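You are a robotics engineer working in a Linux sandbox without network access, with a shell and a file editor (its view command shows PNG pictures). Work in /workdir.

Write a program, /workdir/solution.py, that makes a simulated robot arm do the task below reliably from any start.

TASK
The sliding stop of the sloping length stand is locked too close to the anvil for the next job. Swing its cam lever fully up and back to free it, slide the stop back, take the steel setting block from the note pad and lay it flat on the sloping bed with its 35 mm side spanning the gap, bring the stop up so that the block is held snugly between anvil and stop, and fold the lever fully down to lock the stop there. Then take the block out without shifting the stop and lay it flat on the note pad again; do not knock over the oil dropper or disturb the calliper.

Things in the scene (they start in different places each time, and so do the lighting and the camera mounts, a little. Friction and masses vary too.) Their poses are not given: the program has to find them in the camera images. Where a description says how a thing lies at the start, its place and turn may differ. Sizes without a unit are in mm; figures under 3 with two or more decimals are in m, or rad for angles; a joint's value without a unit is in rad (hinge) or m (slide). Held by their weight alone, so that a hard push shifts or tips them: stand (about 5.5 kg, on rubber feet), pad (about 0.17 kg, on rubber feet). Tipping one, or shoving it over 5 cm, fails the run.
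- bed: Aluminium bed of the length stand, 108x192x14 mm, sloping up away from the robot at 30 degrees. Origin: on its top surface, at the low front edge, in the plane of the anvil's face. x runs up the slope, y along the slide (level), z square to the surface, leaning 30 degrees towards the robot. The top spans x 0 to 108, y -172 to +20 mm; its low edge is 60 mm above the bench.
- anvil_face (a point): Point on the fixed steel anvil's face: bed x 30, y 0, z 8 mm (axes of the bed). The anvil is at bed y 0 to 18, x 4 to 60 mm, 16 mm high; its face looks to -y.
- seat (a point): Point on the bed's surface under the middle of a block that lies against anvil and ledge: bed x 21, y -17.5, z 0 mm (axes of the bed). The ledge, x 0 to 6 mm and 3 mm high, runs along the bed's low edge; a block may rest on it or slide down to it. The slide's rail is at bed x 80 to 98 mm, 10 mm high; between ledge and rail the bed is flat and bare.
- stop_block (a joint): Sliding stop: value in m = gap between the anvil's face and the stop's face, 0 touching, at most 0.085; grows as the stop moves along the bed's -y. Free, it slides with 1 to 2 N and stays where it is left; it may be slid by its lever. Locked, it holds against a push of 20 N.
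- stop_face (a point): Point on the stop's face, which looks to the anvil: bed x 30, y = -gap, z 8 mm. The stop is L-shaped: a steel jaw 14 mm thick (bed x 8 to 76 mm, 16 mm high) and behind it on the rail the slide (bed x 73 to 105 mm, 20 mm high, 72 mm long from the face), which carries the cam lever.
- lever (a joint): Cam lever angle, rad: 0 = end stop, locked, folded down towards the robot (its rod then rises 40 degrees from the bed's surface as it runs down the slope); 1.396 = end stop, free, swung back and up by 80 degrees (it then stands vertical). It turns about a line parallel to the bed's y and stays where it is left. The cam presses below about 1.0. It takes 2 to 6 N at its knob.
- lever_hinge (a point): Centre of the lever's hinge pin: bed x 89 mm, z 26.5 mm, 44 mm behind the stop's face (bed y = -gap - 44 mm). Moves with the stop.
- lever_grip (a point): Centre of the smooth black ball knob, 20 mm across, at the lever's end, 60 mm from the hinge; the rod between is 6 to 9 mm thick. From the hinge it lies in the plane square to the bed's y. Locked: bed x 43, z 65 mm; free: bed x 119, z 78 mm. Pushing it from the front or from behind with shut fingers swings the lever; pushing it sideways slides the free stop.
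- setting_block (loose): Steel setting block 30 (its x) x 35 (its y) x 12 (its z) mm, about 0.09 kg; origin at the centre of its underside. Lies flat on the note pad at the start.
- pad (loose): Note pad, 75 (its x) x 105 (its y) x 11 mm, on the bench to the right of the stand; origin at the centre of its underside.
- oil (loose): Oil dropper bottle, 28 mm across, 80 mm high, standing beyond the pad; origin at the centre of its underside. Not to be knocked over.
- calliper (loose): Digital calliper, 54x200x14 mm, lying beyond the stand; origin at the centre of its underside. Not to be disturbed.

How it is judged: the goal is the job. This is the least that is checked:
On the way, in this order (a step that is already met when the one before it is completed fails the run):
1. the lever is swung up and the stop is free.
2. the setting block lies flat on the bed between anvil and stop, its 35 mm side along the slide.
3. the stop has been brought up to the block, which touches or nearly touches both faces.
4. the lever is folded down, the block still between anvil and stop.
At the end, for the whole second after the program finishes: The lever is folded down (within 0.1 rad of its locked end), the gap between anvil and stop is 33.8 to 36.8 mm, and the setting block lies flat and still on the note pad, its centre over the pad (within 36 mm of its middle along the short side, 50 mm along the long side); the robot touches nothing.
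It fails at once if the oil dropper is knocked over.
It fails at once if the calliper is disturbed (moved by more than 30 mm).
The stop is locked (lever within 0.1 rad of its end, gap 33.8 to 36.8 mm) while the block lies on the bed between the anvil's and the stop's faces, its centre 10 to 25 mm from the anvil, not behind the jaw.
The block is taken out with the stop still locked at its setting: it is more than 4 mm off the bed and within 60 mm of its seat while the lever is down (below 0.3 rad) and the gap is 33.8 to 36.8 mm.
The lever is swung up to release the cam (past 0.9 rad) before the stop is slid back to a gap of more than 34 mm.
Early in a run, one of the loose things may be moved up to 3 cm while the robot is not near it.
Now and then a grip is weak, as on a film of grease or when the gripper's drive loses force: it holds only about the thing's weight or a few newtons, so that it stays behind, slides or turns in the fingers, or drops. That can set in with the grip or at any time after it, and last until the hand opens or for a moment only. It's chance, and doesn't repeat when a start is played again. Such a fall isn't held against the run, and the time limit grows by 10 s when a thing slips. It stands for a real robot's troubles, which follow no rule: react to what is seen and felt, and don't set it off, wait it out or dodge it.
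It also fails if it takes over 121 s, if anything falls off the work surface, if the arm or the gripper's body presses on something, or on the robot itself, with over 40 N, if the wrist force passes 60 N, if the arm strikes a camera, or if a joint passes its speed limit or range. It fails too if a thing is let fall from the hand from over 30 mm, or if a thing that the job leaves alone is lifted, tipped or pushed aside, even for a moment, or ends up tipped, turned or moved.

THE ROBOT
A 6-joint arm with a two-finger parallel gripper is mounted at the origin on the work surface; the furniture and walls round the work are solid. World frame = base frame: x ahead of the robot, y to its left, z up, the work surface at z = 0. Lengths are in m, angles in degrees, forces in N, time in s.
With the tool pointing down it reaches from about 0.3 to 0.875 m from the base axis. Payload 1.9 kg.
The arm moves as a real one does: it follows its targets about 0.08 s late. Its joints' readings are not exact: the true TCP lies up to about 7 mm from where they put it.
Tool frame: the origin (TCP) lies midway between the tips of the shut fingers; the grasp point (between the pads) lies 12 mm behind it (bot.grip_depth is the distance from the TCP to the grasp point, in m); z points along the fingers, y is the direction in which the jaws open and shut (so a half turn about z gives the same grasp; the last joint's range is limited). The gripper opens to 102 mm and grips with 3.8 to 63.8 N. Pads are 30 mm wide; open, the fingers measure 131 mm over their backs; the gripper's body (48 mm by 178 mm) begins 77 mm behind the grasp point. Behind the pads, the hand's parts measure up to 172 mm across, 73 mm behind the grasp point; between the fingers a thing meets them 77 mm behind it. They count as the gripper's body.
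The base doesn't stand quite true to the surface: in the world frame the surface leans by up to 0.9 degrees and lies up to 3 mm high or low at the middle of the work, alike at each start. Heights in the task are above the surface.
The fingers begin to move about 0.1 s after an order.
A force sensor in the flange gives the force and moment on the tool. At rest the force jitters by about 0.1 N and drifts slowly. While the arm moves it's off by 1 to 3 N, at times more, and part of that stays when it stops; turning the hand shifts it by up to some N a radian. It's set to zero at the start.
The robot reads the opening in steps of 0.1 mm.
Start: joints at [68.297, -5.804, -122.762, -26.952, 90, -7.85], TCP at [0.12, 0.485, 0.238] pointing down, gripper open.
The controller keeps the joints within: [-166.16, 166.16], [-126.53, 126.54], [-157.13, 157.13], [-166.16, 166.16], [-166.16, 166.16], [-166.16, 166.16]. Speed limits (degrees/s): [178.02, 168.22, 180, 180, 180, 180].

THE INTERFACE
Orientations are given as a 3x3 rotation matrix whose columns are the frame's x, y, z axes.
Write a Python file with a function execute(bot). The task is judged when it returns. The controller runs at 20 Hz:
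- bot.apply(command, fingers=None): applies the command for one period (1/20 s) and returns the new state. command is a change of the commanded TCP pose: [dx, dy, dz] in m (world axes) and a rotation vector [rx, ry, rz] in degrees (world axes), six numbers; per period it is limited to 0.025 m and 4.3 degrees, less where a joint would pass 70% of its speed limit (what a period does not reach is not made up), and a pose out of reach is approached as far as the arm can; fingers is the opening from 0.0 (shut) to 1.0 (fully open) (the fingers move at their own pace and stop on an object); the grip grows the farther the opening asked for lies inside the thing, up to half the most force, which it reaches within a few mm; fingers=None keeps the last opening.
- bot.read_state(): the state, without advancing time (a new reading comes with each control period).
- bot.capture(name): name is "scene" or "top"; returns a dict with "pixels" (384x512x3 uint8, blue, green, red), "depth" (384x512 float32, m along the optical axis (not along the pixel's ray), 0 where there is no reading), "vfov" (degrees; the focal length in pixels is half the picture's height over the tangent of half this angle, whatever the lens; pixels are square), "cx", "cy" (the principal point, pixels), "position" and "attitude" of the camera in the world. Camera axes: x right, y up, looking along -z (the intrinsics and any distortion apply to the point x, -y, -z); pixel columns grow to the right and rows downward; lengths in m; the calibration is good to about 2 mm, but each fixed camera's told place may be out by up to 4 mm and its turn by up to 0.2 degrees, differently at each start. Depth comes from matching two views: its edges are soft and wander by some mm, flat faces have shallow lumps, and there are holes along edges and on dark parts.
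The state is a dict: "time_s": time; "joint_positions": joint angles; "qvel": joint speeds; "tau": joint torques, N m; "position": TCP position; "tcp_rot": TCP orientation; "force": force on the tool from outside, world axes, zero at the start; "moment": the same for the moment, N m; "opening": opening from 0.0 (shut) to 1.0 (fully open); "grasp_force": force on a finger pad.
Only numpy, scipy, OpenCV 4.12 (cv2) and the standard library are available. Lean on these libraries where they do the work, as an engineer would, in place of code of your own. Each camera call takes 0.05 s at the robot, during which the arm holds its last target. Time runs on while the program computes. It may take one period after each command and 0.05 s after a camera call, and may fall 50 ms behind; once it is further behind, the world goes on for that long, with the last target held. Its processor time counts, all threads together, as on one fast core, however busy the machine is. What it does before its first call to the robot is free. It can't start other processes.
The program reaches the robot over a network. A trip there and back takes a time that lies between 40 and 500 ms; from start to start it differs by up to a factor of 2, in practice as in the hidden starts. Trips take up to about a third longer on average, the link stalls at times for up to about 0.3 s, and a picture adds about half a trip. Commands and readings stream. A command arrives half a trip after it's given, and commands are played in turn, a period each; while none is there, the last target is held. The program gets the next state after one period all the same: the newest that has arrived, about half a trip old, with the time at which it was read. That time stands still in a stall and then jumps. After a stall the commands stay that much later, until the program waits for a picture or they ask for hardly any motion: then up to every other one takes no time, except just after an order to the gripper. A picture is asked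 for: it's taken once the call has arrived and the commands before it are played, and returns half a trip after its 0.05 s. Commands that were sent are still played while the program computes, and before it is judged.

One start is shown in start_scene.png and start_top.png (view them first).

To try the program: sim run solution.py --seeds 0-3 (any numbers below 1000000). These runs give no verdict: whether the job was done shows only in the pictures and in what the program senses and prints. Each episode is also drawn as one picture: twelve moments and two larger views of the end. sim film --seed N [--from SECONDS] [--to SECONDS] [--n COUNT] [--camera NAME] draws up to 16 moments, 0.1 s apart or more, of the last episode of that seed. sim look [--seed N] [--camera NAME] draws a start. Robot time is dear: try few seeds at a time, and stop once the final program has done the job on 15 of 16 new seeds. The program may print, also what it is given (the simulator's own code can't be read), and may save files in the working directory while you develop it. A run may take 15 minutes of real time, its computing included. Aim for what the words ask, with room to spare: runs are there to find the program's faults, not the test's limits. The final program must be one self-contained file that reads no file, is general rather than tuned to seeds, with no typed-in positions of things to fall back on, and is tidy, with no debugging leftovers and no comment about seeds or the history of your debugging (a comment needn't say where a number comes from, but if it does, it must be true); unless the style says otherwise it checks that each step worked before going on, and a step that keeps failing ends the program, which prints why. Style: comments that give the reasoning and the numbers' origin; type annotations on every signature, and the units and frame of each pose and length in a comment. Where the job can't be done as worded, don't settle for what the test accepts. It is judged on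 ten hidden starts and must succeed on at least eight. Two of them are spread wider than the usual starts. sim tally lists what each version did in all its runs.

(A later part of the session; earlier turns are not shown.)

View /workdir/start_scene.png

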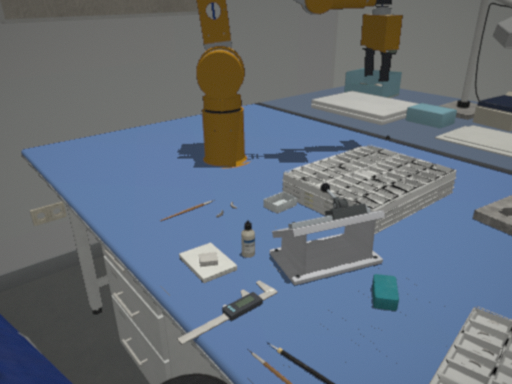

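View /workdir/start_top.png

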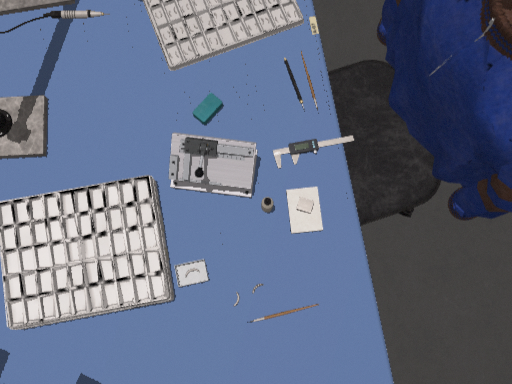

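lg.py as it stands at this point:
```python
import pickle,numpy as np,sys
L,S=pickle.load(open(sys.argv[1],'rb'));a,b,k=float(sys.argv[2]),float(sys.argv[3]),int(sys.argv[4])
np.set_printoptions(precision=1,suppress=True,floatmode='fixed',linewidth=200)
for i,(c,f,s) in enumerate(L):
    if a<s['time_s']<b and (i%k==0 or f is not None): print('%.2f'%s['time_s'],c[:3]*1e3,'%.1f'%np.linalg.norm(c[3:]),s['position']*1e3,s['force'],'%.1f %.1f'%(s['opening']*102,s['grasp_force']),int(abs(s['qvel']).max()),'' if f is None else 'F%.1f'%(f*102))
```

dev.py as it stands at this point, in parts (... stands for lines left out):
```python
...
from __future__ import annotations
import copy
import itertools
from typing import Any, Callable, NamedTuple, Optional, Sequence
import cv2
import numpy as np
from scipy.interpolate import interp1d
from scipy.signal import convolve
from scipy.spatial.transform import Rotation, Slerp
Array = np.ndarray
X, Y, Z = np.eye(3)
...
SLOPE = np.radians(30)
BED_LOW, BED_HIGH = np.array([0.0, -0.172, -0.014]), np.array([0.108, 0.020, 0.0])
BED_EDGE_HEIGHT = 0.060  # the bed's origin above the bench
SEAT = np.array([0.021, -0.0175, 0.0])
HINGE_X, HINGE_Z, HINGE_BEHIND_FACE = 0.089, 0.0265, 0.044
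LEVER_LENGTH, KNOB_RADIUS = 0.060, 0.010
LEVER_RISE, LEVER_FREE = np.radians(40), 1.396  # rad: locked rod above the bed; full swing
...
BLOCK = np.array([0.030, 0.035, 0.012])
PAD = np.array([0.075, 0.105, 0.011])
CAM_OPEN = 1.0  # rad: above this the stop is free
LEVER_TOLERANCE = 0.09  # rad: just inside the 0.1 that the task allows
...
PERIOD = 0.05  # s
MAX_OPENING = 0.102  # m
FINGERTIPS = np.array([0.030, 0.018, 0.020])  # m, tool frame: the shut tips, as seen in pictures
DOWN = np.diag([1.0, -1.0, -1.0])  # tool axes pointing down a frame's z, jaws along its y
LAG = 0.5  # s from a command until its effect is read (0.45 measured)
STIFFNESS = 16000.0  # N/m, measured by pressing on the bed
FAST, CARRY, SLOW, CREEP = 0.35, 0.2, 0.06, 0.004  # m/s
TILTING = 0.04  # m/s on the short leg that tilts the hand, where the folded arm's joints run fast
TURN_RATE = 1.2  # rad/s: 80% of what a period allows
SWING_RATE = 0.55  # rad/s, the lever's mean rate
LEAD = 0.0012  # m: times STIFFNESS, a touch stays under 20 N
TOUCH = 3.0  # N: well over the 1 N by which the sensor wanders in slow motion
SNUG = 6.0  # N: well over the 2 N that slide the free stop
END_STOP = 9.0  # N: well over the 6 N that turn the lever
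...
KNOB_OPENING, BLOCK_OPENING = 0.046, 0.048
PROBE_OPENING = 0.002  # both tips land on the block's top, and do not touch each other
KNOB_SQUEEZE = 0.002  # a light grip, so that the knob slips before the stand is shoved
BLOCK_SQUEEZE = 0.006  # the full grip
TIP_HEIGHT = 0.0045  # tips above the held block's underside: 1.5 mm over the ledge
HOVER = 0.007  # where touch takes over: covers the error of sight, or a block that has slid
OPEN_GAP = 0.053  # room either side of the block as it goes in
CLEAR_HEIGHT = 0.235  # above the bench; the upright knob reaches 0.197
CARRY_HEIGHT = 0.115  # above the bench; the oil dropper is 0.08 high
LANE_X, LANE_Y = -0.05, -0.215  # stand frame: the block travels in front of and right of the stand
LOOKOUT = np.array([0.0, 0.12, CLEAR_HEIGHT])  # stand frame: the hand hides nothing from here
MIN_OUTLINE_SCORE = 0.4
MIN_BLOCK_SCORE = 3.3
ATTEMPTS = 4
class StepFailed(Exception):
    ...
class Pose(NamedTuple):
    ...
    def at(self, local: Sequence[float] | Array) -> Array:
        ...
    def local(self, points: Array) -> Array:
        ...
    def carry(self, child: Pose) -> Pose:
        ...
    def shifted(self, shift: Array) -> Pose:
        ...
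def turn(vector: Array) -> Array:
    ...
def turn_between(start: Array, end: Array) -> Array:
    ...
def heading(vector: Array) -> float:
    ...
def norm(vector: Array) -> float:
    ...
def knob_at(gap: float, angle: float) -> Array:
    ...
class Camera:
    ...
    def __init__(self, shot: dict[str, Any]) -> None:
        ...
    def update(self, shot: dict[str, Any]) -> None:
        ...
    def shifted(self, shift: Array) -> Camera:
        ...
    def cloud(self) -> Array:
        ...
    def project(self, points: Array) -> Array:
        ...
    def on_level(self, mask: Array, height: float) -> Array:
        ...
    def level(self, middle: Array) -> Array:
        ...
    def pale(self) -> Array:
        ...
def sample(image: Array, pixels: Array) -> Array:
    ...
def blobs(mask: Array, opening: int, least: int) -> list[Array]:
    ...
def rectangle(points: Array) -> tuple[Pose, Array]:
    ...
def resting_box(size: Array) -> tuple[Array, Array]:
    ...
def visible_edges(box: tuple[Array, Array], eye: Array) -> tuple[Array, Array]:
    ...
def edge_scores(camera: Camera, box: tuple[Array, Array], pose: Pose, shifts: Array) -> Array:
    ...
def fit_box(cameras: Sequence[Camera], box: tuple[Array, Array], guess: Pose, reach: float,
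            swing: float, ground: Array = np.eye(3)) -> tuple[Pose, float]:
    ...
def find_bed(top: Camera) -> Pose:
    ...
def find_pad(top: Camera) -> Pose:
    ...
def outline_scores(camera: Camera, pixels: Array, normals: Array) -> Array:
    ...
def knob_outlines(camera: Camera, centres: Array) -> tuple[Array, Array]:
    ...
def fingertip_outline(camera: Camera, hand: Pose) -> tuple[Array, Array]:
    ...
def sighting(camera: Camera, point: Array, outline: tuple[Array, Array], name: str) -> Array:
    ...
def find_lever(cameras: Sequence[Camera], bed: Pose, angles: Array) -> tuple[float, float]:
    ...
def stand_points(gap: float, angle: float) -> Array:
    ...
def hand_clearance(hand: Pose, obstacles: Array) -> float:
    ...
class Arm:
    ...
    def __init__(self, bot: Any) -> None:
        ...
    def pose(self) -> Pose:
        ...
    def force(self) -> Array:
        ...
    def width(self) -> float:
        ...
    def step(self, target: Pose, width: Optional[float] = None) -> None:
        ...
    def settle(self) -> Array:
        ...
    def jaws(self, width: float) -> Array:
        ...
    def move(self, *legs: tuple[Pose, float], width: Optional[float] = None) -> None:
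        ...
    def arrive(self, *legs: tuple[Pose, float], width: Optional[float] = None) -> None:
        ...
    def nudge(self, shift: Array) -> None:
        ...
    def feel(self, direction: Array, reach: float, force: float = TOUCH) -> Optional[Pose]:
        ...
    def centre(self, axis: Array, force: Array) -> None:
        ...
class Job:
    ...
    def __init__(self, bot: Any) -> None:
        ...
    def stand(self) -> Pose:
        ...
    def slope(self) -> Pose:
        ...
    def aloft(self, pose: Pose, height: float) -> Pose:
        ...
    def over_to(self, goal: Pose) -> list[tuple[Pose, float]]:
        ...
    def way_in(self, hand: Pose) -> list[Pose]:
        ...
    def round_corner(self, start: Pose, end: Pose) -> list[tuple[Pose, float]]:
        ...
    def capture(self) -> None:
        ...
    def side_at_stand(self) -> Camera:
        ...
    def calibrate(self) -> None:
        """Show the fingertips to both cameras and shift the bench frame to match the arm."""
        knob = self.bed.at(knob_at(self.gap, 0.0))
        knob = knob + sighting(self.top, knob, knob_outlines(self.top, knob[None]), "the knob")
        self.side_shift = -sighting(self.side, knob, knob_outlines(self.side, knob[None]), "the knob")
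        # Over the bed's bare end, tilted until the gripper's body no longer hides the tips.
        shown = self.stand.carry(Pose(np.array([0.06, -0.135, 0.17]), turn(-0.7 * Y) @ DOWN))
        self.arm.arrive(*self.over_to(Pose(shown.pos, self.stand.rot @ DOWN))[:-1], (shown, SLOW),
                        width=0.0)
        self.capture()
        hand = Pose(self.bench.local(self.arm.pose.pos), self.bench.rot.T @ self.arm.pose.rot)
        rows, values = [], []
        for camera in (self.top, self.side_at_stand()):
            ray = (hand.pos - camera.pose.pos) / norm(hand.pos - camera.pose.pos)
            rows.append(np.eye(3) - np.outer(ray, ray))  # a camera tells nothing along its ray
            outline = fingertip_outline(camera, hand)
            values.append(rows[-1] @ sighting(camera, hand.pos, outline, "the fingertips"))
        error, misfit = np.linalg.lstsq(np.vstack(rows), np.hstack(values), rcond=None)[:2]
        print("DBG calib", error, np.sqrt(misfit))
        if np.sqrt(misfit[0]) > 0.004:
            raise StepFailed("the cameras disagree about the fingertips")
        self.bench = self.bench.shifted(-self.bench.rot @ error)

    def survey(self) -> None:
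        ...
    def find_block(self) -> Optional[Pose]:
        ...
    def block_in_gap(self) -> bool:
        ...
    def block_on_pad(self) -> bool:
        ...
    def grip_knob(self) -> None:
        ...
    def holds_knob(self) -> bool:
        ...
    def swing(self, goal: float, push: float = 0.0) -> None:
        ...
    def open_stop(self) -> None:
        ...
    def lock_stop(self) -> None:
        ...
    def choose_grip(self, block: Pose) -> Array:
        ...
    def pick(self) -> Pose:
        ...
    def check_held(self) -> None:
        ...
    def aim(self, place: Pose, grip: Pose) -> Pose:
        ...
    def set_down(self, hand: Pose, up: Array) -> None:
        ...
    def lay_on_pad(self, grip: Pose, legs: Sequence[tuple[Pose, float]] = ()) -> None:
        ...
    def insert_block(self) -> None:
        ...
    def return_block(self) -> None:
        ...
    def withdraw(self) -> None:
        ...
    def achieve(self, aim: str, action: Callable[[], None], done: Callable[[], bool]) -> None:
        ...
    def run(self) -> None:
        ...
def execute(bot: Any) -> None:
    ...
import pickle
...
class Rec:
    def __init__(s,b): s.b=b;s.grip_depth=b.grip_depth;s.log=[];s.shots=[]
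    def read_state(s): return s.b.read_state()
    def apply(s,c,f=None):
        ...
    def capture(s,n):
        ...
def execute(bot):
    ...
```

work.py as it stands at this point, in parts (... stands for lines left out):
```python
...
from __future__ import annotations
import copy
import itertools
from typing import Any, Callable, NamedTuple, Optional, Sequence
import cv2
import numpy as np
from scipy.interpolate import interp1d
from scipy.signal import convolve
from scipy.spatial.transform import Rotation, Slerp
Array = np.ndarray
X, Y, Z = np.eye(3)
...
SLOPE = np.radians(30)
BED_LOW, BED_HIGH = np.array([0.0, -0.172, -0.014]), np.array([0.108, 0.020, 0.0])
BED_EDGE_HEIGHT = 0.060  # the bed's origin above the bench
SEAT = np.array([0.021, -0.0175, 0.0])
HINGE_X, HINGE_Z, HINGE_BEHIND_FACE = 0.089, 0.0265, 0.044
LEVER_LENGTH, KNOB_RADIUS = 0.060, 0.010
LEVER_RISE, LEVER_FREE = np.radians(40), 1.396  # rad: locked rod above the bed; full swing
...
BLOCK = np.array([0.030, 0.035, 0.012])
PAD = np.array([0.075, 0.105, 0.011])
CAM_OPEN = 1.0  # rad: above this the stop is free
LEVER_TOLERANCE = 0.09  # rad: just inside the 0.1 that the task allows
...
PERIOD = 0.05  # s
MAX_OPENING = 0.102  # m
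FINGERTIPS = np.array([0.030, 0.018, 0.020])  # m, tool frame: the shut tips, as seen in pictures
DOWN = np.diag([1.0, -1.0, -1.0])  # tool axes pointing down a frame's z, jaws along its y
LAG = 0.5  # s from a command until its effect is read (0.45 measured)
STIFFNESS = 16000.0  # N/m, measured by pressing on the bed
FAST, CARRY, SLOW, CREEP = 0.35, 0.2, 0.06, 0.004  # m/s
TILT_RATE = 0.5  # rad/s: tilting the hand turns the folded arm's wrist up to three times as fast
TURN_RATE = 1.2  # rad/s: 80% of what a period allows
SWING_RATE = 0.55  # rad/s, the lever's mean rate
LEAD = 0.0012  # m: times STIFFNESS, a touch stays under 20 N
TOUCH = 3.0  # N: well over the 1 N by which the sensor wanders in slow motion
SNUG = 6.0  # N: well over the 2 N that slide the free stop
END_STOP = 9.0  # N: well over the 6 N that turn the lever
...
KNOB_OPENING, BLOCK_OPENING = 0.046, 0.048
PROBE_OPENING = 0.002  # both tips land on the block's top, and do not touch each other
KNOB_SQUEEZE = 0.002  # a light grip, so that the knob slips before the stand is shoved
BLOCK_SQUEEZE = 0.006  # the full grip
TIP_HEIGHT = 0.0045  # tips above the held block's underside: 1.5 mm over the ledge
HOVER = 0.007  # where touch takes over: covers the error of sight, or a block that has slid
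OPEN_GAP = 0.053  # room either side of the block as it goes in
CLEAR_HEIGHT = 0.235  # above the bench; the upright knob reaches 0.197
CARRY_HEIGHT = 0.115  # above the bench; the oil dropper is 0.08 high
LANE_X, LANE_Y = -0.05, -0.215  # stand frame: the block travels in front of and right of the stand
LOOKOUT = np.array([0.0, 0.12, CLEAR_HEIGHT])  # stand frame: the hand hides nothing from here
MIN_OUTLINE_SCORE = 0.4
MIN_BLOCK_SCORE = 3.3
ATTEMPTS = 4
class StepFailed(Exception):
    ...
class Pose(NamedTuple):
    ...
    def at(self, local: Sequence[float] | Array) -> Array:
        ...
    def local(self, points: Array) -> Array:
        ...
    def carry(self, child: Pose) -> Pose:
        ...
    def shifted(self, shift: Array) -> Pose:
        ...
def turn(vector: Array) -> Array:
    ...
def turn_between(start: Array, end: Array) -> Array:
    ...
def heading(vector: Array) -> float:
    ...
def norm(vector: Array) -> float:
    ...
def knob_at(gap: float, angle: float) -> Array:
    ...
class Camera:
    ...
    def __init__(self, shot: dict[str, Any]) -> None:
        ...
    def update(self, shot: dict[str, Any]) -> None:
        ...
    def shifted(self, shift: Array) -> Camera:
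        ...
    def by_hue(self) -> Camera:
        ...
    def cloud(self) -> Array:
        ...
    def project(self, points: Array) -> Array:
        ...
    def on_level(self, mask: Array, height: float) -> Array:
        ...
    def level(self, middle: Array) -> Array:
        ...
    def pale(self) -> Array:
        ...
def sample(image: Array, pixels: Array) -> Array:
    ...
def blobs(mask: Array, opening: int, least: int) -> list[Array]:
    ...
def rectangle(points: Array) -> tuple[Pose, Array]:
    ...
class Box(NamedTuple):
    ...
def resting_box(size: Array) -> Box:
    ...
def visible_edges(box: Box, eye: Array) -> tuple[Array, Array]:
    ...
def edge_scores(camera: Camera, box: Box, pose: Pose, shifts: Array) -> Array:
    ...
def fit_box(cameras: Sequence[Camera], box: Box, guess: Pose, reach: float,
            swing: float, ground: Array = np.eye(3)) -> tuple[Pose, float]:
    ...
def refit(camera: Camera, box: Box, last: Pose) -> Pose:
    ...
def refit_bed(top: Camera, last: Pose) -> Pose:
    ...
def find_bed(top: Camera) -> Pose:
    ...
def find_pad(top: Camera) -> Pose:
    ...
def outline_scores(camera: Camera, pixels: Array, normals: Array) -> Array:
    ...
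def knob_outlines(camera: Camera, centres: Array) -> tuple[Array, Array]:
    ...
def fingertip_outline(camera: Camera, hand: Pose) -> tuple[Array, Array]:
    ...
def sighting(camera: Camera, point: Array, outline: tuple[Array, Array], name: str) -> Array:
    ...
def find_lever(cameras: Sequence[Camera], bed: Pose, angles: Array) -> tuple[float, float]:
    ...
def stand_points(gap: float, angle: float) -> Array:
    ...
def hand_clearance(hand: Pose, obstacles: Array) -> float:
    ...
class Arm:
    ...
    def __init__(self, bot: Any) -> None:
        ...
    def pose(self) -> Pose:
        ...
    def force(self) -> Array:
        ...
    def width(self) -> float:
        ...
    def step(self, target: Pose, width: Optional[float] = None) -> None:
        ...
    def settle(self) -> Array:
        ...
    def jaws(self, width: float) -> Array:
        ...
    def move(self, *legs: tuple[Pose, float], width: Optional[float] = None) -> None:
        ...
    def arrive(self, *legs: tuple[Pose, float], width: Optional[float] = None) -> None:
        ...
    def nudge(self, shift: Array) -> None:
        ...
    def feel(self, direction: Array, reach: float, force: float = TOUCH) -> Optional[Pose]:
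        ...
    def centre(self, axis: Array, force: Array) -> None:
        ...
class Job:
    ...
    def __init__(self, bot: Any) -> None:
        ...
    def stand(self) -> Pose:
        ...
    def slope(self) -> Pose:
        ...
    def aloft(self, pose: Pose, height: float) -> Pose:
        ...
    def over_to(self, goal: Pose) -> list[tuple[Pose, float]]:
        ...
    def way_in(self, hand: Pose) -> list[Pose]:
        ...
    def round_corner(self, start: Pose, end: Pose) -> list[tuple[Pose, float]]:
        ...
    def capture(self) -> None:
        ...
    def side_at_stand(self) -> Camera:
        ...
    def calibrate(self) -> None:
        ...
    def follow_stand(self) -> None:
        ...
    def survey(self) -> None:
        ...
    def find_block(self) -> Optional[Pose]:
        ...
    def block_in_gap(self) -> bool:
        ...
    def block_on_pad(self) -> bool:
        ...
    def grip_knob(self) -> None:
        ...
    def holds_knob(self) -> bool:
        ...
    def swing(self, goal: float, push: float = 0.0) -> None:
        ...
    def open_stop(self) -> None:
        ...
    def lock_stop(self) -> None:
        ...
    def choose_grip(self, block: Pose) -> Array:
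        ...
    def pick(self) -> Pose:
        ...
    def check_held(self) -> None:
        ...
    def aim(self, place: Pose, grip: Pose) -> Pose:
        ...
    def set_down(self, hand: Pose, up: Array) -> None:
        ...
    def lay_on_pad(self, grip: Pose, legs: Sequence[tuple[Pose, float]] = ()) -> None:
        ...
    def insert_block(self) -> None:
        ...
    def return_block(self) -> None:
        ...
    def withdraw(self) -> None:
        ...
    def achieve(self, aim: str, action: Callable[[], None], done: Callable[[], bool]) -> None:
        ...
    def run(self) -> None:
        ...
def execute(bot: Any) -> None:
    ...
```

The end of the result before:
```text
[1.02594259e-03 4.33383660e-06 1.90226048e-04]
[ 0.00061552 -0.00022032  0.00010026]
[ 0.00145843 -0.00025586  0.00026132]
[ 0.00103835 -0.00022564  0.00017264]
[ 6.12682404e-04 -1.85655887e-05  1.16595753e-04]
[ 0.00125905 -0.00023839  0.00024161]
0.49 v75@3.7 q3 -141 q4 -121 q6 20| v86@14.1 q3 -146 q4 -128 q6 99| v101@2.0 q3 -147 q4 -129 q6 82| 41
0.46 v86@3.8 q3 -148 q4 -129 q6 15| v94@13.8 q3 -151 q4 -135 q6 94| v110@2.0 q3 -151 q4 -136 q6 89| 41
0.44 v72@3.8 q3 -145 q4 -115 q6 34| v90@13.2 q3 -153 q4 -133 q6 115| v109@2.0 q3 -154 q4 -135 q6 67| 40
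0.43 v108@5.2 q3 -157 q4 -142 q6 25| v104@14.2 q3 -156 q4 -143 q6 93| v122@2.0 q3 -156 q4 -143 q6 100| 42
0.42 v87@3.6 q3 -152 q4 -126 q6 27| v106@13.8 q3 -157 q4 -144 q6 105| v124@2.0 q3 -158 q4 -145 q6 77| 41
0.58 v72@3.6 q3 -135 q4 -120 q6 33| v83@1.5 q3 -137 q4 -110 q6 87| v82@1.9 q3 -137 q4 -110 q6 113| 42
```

```bash
cd /workdir; sed -i 's/\[0.06, -0.135, 0.17\]/[0.08, -0.135, 0.17]/; s/^TILT_RATE = 0.5/TILT_RATE = 0.45/' work.py; cat work.py devtail.py > dev.py; sim run dev.py --seeds 0
```

```text
seed 0: stopped at 121.01 s: out of time (121.01 s, 4.01 s of it while the program computed)
  peaks (forces smoothed over 0.04 s; joint_speed as a share of its limit): {'wrist_N': 22.91, 'joint_speed': 0.43}
  printed:
    DBG bed [0.4945 0.0149 0.06  ] -1.3559007676669994 pad [ 0.5139 -0.2975  0.    ]
    DBG lever [0.0185 0.    ] 1.7127453
    DBG sight the knob [-0.  -0.5] 1.7806476
    DBG sight the knob [-0.5 -1.2] 0.7611125
    DBG residual [-0.0001  0.0002 -0.0015] [ -24.3544   34.325  -135.7949 -117.6998  104.005   -18.3494]
    DBG sight the fingertips [ 0.3 -2.5] 0.9021383
    DBG sight the fingertips [ 1.3 -1.3] 0.88563305
    DBG calib [ 0.0046 -0.      0.0043] [0.0009]
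    DBG stand moved 0.0171
    DBG lever [0.018 0.   ] 1.2916436
    DBG onpad [ 0.0027 -0.0027  0.011 ] 4.218664353101042
    10.7 s: done: tie the cameras to the arm
    DBG knob [ 0.0002 -0.0003  0.0001] 0.018637308748528834 25.847896300256252
    DBG swing [ 0.0002 -0.0002  0.0001] [ 0.2508 -0.2407  6.9117] -3.23706741615481 0.018637308748528834
    DBG end stop after 0.005797163693889724
    DBG stand moved 0.0
    DBG lever [0.052 1.396] 1.0117375
    DBG onpad [ 0.0027 -0.0027  0.011 ] 4.2309536329695625
    26.6 s: done: free the stop and slide it back
    DBG clearance 0.04072473763129668
    DBG top [ 0.0002 -0.0007  0.0121]
    DBG grip 0.029846704590035307 13.316793143749237 [-0.635   0.7764 -1.5138]
    DBG stand moved 0.0
    DBG land -0.0004814039827045743
    DBG stand moved 0.0
    DBG lever [0.052 1.396] 1.0055302
    DBG onpad [0.0207 0.0387 0.011 ] 3.0874377467613425
    DBG ingap [ 0.0207 -0.0254  0.    ] 0.021816979813838653 4.220303849767878
    53.7 s: done: lay the block in the gap
    DBG knob [ 0.0002 -0.0001  0.    ] 0.018637308748528834 25.798125565052032
    DBG snug -0.0007623982205483826
    DBG swing [-0.0003 -0.0006  0.0005] [-3.1058 -3.7608 12.4323] -7.527349498852155 0.018637308748528834
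    DBG end stop after 0.0008299184298333077
    DBG y error 0.0005564676830285831
    DBG stand moved 0.0
    DBG lever [0.035  0.1496] 1.3264152
    DBG onpad [0.0207 0.0387 0.011 ] 3.072781198044824
    DBG ingap [ 0.0204 -0.0193 -0.    ] 0.0 4.191196442463763
    71.5 s: not yet: lock the stop against the block: the cameras do not show it done
    DBG knob [ 0.0001  0.     -0.    ] 0.018637308748528834 25.863589346408844
    DBG swing [0.     0.     0.0003] [-0.3414  0.8706  6.5504] -3.569426542994719 0.018637308748528834
    DBG end stop after 0.005920170380538924
    DBG stand moved 0.0
    DBG lever [0.0365 1.396 ] 1.0050896
    DBG onpad [0.0207 0.0387 0.011 ] 3.0848544529666695
    DBG ingap [ 0.0204 -0.0191  0.    ] 0.02181697981383865 4.0406769517252075
    98.1 s: not yet: lock the stop against the block: the arm neither advances nor feels a contact
    DBG knob [-0.0003  0.0002 -0.0001] 0.018637308748528834 25.840967819094658
    DBG snug -0.0002414823473766703
    DBG swing [-0.0003 -0.0007  0.0007] [-2.4492 -3.6225  7.6319] -4.271996542947219 0.018637308748528834
    DBG end stop after 0.0017524537870343313
    DBG y error 5.9729167907626723e-05
    DBG stand moved 0.0
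    DBG lever [0.0345 0.0997] 1.3161795
    DBG onpad [0.0207 0.0387 0.011 ] 3.074695244581056
    DBG ingap [ 0.0204 -0.0193  0.    ] 0.021816979813838653 4.197319023526922
    115.6 s: not yet: lock the stop against the block: the cameras do not show it done
    data/r338873.pkl q3min -146.0 q6 -19.0 81.0
seed 0 drawn, picture: /workdir/pics/film_9_0.png
1 run
```

```bash
cd /workdir; python3 lg.py data/r338873.pkl 13 24 4; echo; python3 lg.py data/r338873.pkl 58 69 3;
```

View /workdir/pics/film_9_0.png

```text
13.13 [-1.0 -8.6 -5.0] 0.0 [504.5  61.5 230.3] [ 4.5 -4.9  0.1] 46.1 0.0 39 
13.30 [-0.2 -0.6 -9.2] 0.0 [504.8   2.6 230.5] [ 5.3 -5.3 -0.6] 46.1 0.0 38 
13.52 [-0.1 -0.1 -5.7] 0.0 [500.5 -53.8 221.1] [ 3.7 -5.1  0.9] 46.1 0.0 23 
13.74 [-0.0 -0.0 -3.1] 0.0 [497.9 -64.8 182.7] [ 4.0 -5.3  0.3] 46.1 0.0 34 
13.94 [-0.0 -0.0 -2.7] 0.0 [496.7 -64.5 153.1] [ 2.9 -5.0 -0.7] 46.1 0.0 19 
14.12 [-0.0 -0.0 -1.0] 0.0 [497.5 -64.5 141.4] [ 4.4 -4.8  0.1] 46.1 0.0 13 
14.32 [-0.0 -0.0 -0.0] 0.0 [497.4 -63.6 130.2] [ 4.4 -5.2 -0.5] 46.1 0.0 9 
14.48 [0.0 0.0 0.0] 0.0 [497.1 -63.3 123.9] [ 4.4 -5.4  0.1] 46.1 0.0 4 
14.72 [0.0 0.0 0.0] 0.0 [497.4 -63.3 122.6] [ 4.3 -5.3 -0.3] 46.1 0.0 0 
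14.93 [0.0 0.0 0.0] 0.0 [497.4 -63.3 122.6] [ 4.4 -5.3 -0.5] 46.1 0.0 0 F20.5
15.13 [0.0 0.0 0.0] 0.0 [497.3 -63.3 122.5] [ 4.0 -5.1 -0.3] 46.1 0.0 0 
15.32 [0.0 0.0 0.0] 0.0 [497.3 -63.3 122.5] [ 4.0 -5.3 -0.3] 39.4 0.0 0 
15.51 [0.0 0.0 0.0] 0.0 [497.3 -63.3 122.4] [ 4.0 -5.4 -0.4] 20.9 0.0 0 
15.73 [0.0 0.0 0.0] 0.0 [497.3 -63.3 122.5] [ 4.0 -5.3 -0.3] 20.5 0.0 0 F18.0
15.94 [0.0 0.0 0.0] 0.0 [497.3 -63.3 122.5] [ 4.0 -5.2 -0.3] 20.5 0.0 0 
16.13 [0.0 0.0 0.0] 0.0 [497.2 -63.5 122.5] [ 4.4 -6.3 -0.5] 18.8 18.5 0 
16.32 [0.0 0.0 0.0] 0.0 [497.2 -63.5 122.5] [ 4.4 -6.3 -0.6] 18.6 25.8 0 
16.52 [ 0.1 -0.0  0.4] 0.0 [497.2 -63.5 122.4] [ 4.4 -6.2 -0.5] 18.6 25.9 0 
16.74 [0.3 0.0 1.1] 0.0 [497.2 -63.5 122.5] [ 4.5 -6.4 -0.6] 18.6 25.9 0 
16.89 [ 0.6 -0.0  1.6] 0.0 [497.1 -63.4 122.5] [ 9.4 -7.2 -4.1] 18.6 25.9 1 
17.12 [ 1.0 -0.0  1.9] 0.0 [497.9 -63.4 126.3] [10.9 -6.9 -6.5] 18.6 25.9 5 
17.33 [ 1.5 -0.0  2.0] 0.0 [499.4 -63.3 132.0] [ 7.5 -7.7 -6.5] 18.6 25.9 7 
17.54 [ 1.9 -0.0  1.9] 0.0 [502.4 -63.3 138.7] [ 3.0 -7.1 -6.9] 18.6 25.9 9 
17.73 [ 2.2 -0.0  1.5] 0.0 [507.7 -63.5 146.8] [-1.5 -6.2 -4.9] 18.6 25.9 9 
17.91 [ 2.3 -0.0  1.0] 0.0 [514.0 -63.6 154.0] [-0.3 -6.4 -3.1] 18.6 25.9 8 
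18.13 [ 2.1 -0.0  0.6] 0.0 [524.1 -63.8 162.5] [-1.5 -5.6 -0.4] 18.6 25.8 9 
18.33 [ 1.7 -0.0  0.2] 0.0 [533.6 -64.0 167.7] [-0.1 -6.7  0.9] 18.6 25.8 9 
18.53 [ 1.1 -0.0  0.1] 0.0 [542.6 -64.2 170.9] [-0.8 -5.7  6.6] 18.6 25.8 7 
18.73 [ 0.4 -0.0  0.0] 0.0 [549.6 -64.4 172.4] [-0.9 -5.6  5.6] 18.6 25.8 5 
18.93 [0.0 0.0 0.0] 0.0 [555.0 -64.6 173.0] [ 1.3 -6.3  6.1] 18.6 25.8 3 
19.11 [0.0 0.0 0.0] 0.0 [557.8 -64.6 173.2] [ 1.4 -5.9  6.0] 18.6 25.8 1 
19.32 [0.0 0.0 0.0] 0.0 [558.3 -64.7 173.2] [ 1.1 -5.4  5.6] 18.6 25.8 0 
19.53 [ 0.2 -0.0 -0.0] 0.0 [558.4 -64.6 173.2] [ 1.0 -5.4  5.6] 18.6 25.8 0 
19.73 [-0.0  0.0  0.0] 0.0 [558.3 -64.6 173.1] [ 1.1 -5.4  5.8] 18.6 25.8 0 
19.92 [ 0.1 -0.0 -0.0] 0.0 [558.8 -64.7 173.2] [ 1.1 -5.5  5.4] 18.6 25.8 0 
20.10 [ 0.2 -0.0 -0.0] 0.0 [559.5 -64.6 173.2] [ 1.0 -5.2  6.0] 18.6 25.8 0 
20.33 [ 0.1 -0.0 -0.0] 0.0 [559.8 -64.7 173.2] [ 1.2 -5.3  5.4] 18.6 25.8 0 
20.53 [ 0.2 -0.0 -0.0] 0.0 [560.6 -64.7 173.2] [ 1.9 -5.8  5.5] 18.6 25.8 0 
20.73 [ 0.1 -0.0 -0.0] 0.0 [560.9 -64.7 173.2] [ 1.7 -5.5  5.1] 18.6 25.8 0 
20.93 [ 0.2 -0.0 -0.0] 0.0 [561.6 -64.7 173.2] [ 1.2 -5.9  4.7] 18.6 25.8 0 
21.13 [ 0.1 -0.0 -0.0] 0.0 [562.0 -64.7 173.2] [ 1.3 -5.7  5.2] 18.6 25.8 0 
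21.31 [ 0.1 -0.0 -0.0] 0.0 [562.4 -64.7 173.2] [ 0.8 -5.4  5.1] 18.6 25.8 0 
21.54 [ 0.2 -0.0 -0.0] 0.0 [563.1 -64.7 173.1] [ 1.2 -5.3  5.3] 18.6 25.8 0 
21.68 [ 0.0 -0.0 -0.0] 0.0 [563.4 -64.8 173.1] [ 0.0 -5.2  5.7] 18.6 25.8 0 
21.93 [ 0.2 -0.0 -0.0] 0.0 [564.0 -64.8 173.0] [-3.7 -5.2  9.2] 18.6 25.8 0 
22.12 [ 0.0 -0.0 -0.0] 0.0 [564.1 -64.8 173.0] [-4.9 -5.2  9.2] 18.6 25.8 0 
22.15 [-0.0 -2.0  0.0] 0.0 [564.2 -64.8 173.0] [-4.4 -5.2  8.3] 18.6 25.8 0 
22.51 [-0.1 -3.0  0.0] 0.0 [564.7 -64.8 172.9] [-5.8 -4.8  9.9] 18.6 25.8 0 
22.69 [-0.1 -3.0  0.0] 0.0 [564.3 -64.7 173.0] [-1.2 -5.8  6.1] 18.6 25.8 0 
22.93 [-0.0 -0.7  0.0] 0.0 [563.8 -73.2 173.1] [ 0.8 -2.4  5.2] 18.6 25.8 6 
23.03 [0.0 0.0 0.0] 0.0 [563.7 -79.5 173.1] [ 0.2 -3.7  5.8] 18.6 25.8 6 F46.0
23.11 [0.0 0.0 0.0] 0.0 [563.7 -84.1 173.2] [-0.3 -3.3  5.9] 18.6 25.8 5 
23.30 [0.0 0.0 0.0] 0.0 [563.4 -95.2 173.3] [ 0.5 -3.2  6.5] 18.6 25.8 4 
23.52 [0.0 0.0 0.0] 0.0 [563.1 -98.6 172.9] [ 4.4 -4.6 -0.0] 35.0 0.0 0 
23.73 [0.0 0.0 0.0] 0.0 [562.7 -98.9 172.5] [ 4.4 -5.5 -0.2] 45.9 0.0 0 
23.87 [0.0 0.0 0.1] 0.0 [562.2 -99.2 172.0] [ 4.3 -5.1 -0.4] 46.1 0.0 0 

58.06 [0.0 0.0 0.0] 0.0 [556.1 -98.2 171.8] [ 4.6 -4.9  0.0] 46.1 0.0 0 
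58.20 [0.0 0.0 0.0] 0.0 [556.0 -98.2 171.7] [ 4.3 -5.2  0.1] 46.1 0.0 0 
58.38 [0.0 0.0 0.0] 0.0 [556.0 -98.2 171.7] [ 4.4 -4.9  0.1] 23.2 0.0 0 
58.52 [0.0 0.0 0.0] 0.0 [556.0 -98.2 171.7] [ 4.3 -5.0  0.2] 20.7 0.0 0 
58.69 [0.0 0.0 0.0] 0.0 [556.0 -98.2 171.7] [ 4.1 -5.0  0.2] 20.5 0.0 0 F18.0
58.85 [0.0 0.0 0.0] 0.0 [556.0 -98.2 171.7] [ 4.2 -4.8  0.1] 20.5 0.0 0 
58.98 [0.0 0.0 0.0] 0.0 [556.0 -98.2 171.7] [ 4.3 -4.9  0.2] 20.5 0.0 0 
59.13 [0.0 0.0 0.0] 0.0 [556.0 -98.2 171.7] [ 4.5 -5.5  0.3] 18.6 22.8 0 
59.28 [ 0.0  0.1 -0.0] 0.0 [555.9 -98.3 171.7] [ 4.3 -5.5  0.1] 18.6 25.8 0 
59.44 [ 0.0  0.9 -0.0] 0.0 [556.0 -98.2 171.7] [ 4.4 -5.6  0.1] 18.6 25.8 0 
59.55 [ 0.0  1.0 -0.0] 0.0 [556.0 -98.2 171.7] [ 4.3 -5.6 -0.1] 18.6 25.8 0 
59.74 [ 0.0  1.0 -0.0] 0.0 [555.9 -98.2 171.7] [ 5.0 -6.7  1.5] 18.6 25.9 1 
59.88 [ 0.0  1.0 -0.0] 0.0 [556.0 -96.3 171.6] [ 5.0 -7.0  1.8] 18.6 25.9 2 
60.04 [ 0.0  0.7 -0.0] 0.0 [556.1 -92.4 171.6] [ 5.4 -6.6  0.7] 18.6 25.9 2 
60.17 [0.0 0.0 0.0] 0.0 [556.1 -89.5 171.6] [ 5.2 -7.0  0.8] 18.6 25.9 2 
60.32 [0.0 0.0 0.0] 0.0 [556.2 -86.5 171.6] [ 4.1 -6.6  1.5] 18.6 25.9 1 
60.48 [0.0 0.0 0.0] 0.0 [556.3 -84.2 171.5] [ 4.1 -6.5  0.7] 18.6 25.9 0 
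60.63 [0.0 0.0 0.0] 0.0 [556.3 -84.0 171.5] [ 4.7 -7.0  0.9] 18.6 25.9 0 
60.79 [ 0.0  0.2 -0.0] 0.0 [556.3 -84.0 171.5] [ 4.6 -7.1  0.8] 18.6 25.9 0 
60.88 [ 0.0  0.2 -0.0] 0.0 [556.3 -84.0 171.6] [ 4.4 -7.4  0.9] 18.6 25.9 0 
61.09 [-0.0 -0.0  0.0] 0.0 [556.3 -84.0 171.5] [ 4.3 -7.7  0.8] 18.6 25.9 0 
61.23 [ 0.0  0.0 -0.0] 0.0 [556.3 -83.9 171.5] [ 4.6 -7.7  1.2] 18.6 25.9 0 
61.35 [ 0.0  0.1 -0.0] 0.0 [556.3 -83.3 171.5] [ 4.7 -6.7  1.8] 18.6 25.9 0 
61.54 [ 0.0  0.1 -0.0] 0.0 [556.3 -83.0 171.5] [ 3.9 -6.8  1.4] 18.6 25.9 0 
61.69 [ 0.0  0.0 -0.0] 0.0 [556.3 -82.8 171.5] [ 3.7 -6.8  1.2] 18.6 25.9 0 
61.83 [ 0.0  0.2 -0.0] 0.0 [556.3 -82.2 171.5] [ 4.3 -6.5  0.6] 18.6 25.9 0 
61.98 [ 0.0  0.2 -0.0] 0.0 [556.3 -81.9 171.5] [ 4.3 -6.3  0.8] 18.6 25.9 0 
62.13 [-0.0 -0.0  0.0] 0.0 [556.4 -81.8 171.5] [ 4.1 -6.4  1.0] 18.6 25.9 0 
62.29 [ 0.0  0.2 -0.0] 0.0 [556.4 -81.2 171.5] [ 4.0 -6.8  1.1] 18.6 25.9 0 
62.42 [ 0.0  0.1 -0.0] 0.0 [556.4 -80.8 171.5] [ 3.5 -6.6  1.2] 18.6 25.9 0 
62.60 [ 0.0  0.0 -0.0] 0.0 [556.4 -80.7 171.5] [ 3.5 -7.2  1.0] 18.6 25.9 0 
62.73 [ 0.0  0.0 -0.0] 0.0 [556.4 -80.6 171.5] [ 3.9 -9.6  0.4] 18.6 25.9 0 
62.83 [ 0.0  0.0 -0.0] 0.0 [556.3 -80.4 171.5] [  4.3 -10.8  -0.1] 18.6 26.0 0 
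63.02 [0.0 0.0 0.0] 0.0 [556.3 -80.4 171.5] [  4.3 -11.3  -0.1] 18.6 26.0 0 
63.16 [-0.4  0.0 -0.0] 0.0 [556.3 -80.3 171.5] [  4.4 -11.6   0.3] 18.6 26.0 0 
63.33 [-0.9  0.0 -0.0] 0.0 [556.3 -80.3 171.5] [  4.4 -11.4  -0.0] 18.6 26.0 1 
63.48 [-1.4  0.0 -0.1] 0.0 [556.2 -80.3 171.5] [  5.3 -11.1  -0.4] 18.6 26.0 0 
63.65 [-1.8  0.0 -0.3] 0.0 [555.1 -80.3 171.6] [  6.2 -12.4  -0.7] 18.6 26.0 2 
63.79 [-2.1  0.0 -0.6] 0.0 [552.4 -80.2 171.5] [  7.4 -11.6  -1.7] 18.6 26.0 4 
63.90 [-2.2  0.0 -0.9] 0.0 [549.6 -80.1 171.3] [  8.2 -10.9  -1.5] 18.6 26.0 5 
64.04 [-2.3  0.0 -1.3] 0.0 [545.0 -80.0 170.7] [  7.8 -10.7  -0.5] 18.6 26.0 6 
64.24 [-2.1  0.0 -1.6] 0.0 [537.1 -79.9 168.9] [  7.0 -10.2   0.9] 18.6 25.9 8 
64.39 [-1.9  0.0 -1.9] 0.0 [530.7 -79.8 166.5] [  6.9 -10.2   3.4] 18.6 25.9 8 
64.53 [-1.6  0.0 -2.0] 0.0 [524.9 -79.7 163.7] [ 5.9 -9.5  6.7] 18.6 25.9 9 
64.65 [-1.2 -0.0 -2.0] 0.0 [520.3 -79.7 160.6] [ 3.8 -7.9 10.5] 18.6 25.9 9 
64.84 [-0.9 -0.0 -1.8] 0.0 [513.2 -79.7 154.1] [-0.4 -6.9 14.4] 18.6 25.9 8 
64.97 [-0.6 -0.0 -1.6] 0.0 [508.6 -79.6 148.9] [-1.0 -7.3 14.3] 18.6 25.9 8 
65.14 [-0.4 -0.0 -1.2] 0.0 [504.3 -79.6 142.0] [-3.4 -7.2 11.1] 18.6 25.9 7 
65.29 [-0.2 -0.0 -0.7] 0.0 [501.2 -79.6 136.0] [-2.0 -6.7  9.8] 18.6 25.9 6 
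65.45 [-0.1 -0.0 -0.2] 0.0 [498.7 -79.5 130.3] [-6.5 -7.6 14.1] 18.6 25.9 6 
65.57 [0.0 0.0 0.0] 0.0 [497.4 -79.3 127.0] [ 2.4 -9.5  1.3] 18.6 25.9 4 
65.57 [0.0 0.0 0.0] 0.0 [497.4 -79.3 127.0] [ 2.4 -9.5  1.3] 18.6 25.9 4 
65.88 [0.0 0.0 0.0] 0.0 [496.4 -79.5 123.6] [-4.7 -8.7  9.5] 18.6 25.9 0 
66.04 [0.0 0.0 0.0] 0.0 [496.4 -79.5 123.6] [-4.3 -8.6  9.7] 18.6 25.9 0 
66.18 [-0.0 -0.0 -0.2] 0.0 [496.4 -79.5 123.6] [-4.5 -8.5  9.5] 18.6 25.9 0 
66.33 [-0.0 -0.0 -0.2] 0.0 [496.4 -79.5 123.6] [-4.5 -8.7  9.5] 18.6 25.9 0 
66.48 [-0.0 -0.0 -0.0] 0.0 [496.4 -79.5 123.5] [-5.3 -8.6 10.5] 18.6 25.9 0 
66.64 [-0.0 -0.0 -0.2] 0.0 [496.4 -79.5 123.0] [-6.3 -8.7 11.3] 18.6 25.9 0 
66.80 [0.0 0.0 0.0] 0.0 [496.3 -79.5 122.6] [-6.2 -7.7 11.1] 18.6 25.9 0 
66.94 [0.0 0.0 0.0] 0.0 [496.3 -79.5 122.6] [-6.9 -7.5 12.1] 18.6 25.8 0 
67.08 [0.0 0.0 0.0] 0.0 [496.3 -79.5 122.3] [-6.2 -7.9 10.7] 18.6 25.8 0 
67.25 [0.0 0.0 0.0] 0.0 [496.1 -79.5 122.4] [-1.7 -8.6  7.4] 18.6 25.9 0 
67.35 [-0.0 -0.1  0.0] 0.0 [496.1 -79.5 122.4] [-1.9 -8.5  7.4] 18.6 25.9 0 
67.53 [0.0 0.0 0.0] 0.0 [496.1 -79.5 122.4] [-1.7 -8.4  7.0] 18.6 25.9 0 
67.67 [0.0 0.0 0.0] 0.0 [496.1 -79.5 122.4] [-1.7 -8.5  7.3] 18.6 25.9 0 
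67.79 [0.0 0.0 0.0] 0.0 [496.1 -79.6 122.4] [-1.4 -7.5  7.4] 18.6 25.8 0 
67.97 [0.0 0.0 0.0] 0.0 [496.1 -79.6 122.4] [-1.5 -7.4  7.5] 18.6 25.8 0 
68.09 [0.0 0.0 0.0] 0.0 [496.1 -79.6 122.4] [-1.5 -7.4  7.3] 18.6 25.8 0 F46.0
68.14 [0.0 0.0 0.0] 0.0 [496.1 -79.6 122.4] [-1.6 -7.3  7.4] 18.6 25.8 0 
68.29 [0.0 0.0 0.0] 0.0 [496.1 -79.6 122.4] [-1.4 -7.3  7.5] 18.6 25.8 0 
68.42 [0.0 0.0 0.0] 0.0 [496.1 -79.6 122.4] [-1.6 -7.1  7.4] 18.6 25.8 0 
68.58 [0.0 0.0 0.0] 0.0 [496.0 -78.8 122.1] [ 4.6 -5.7 -0.0] 40.5 0.0 0 
68.75 [0.0 0.0 0.0] 0.0 [496.2 -79.2 122.2] [ 4.3 -5.2  0.0] 45.9 0.0 0 
68.88 [0.0 0.0 0.0] 0.0 [496.3 -79.6 122.2] [ 3.8 -4.8  0.2] 46.1 0.0 0
```

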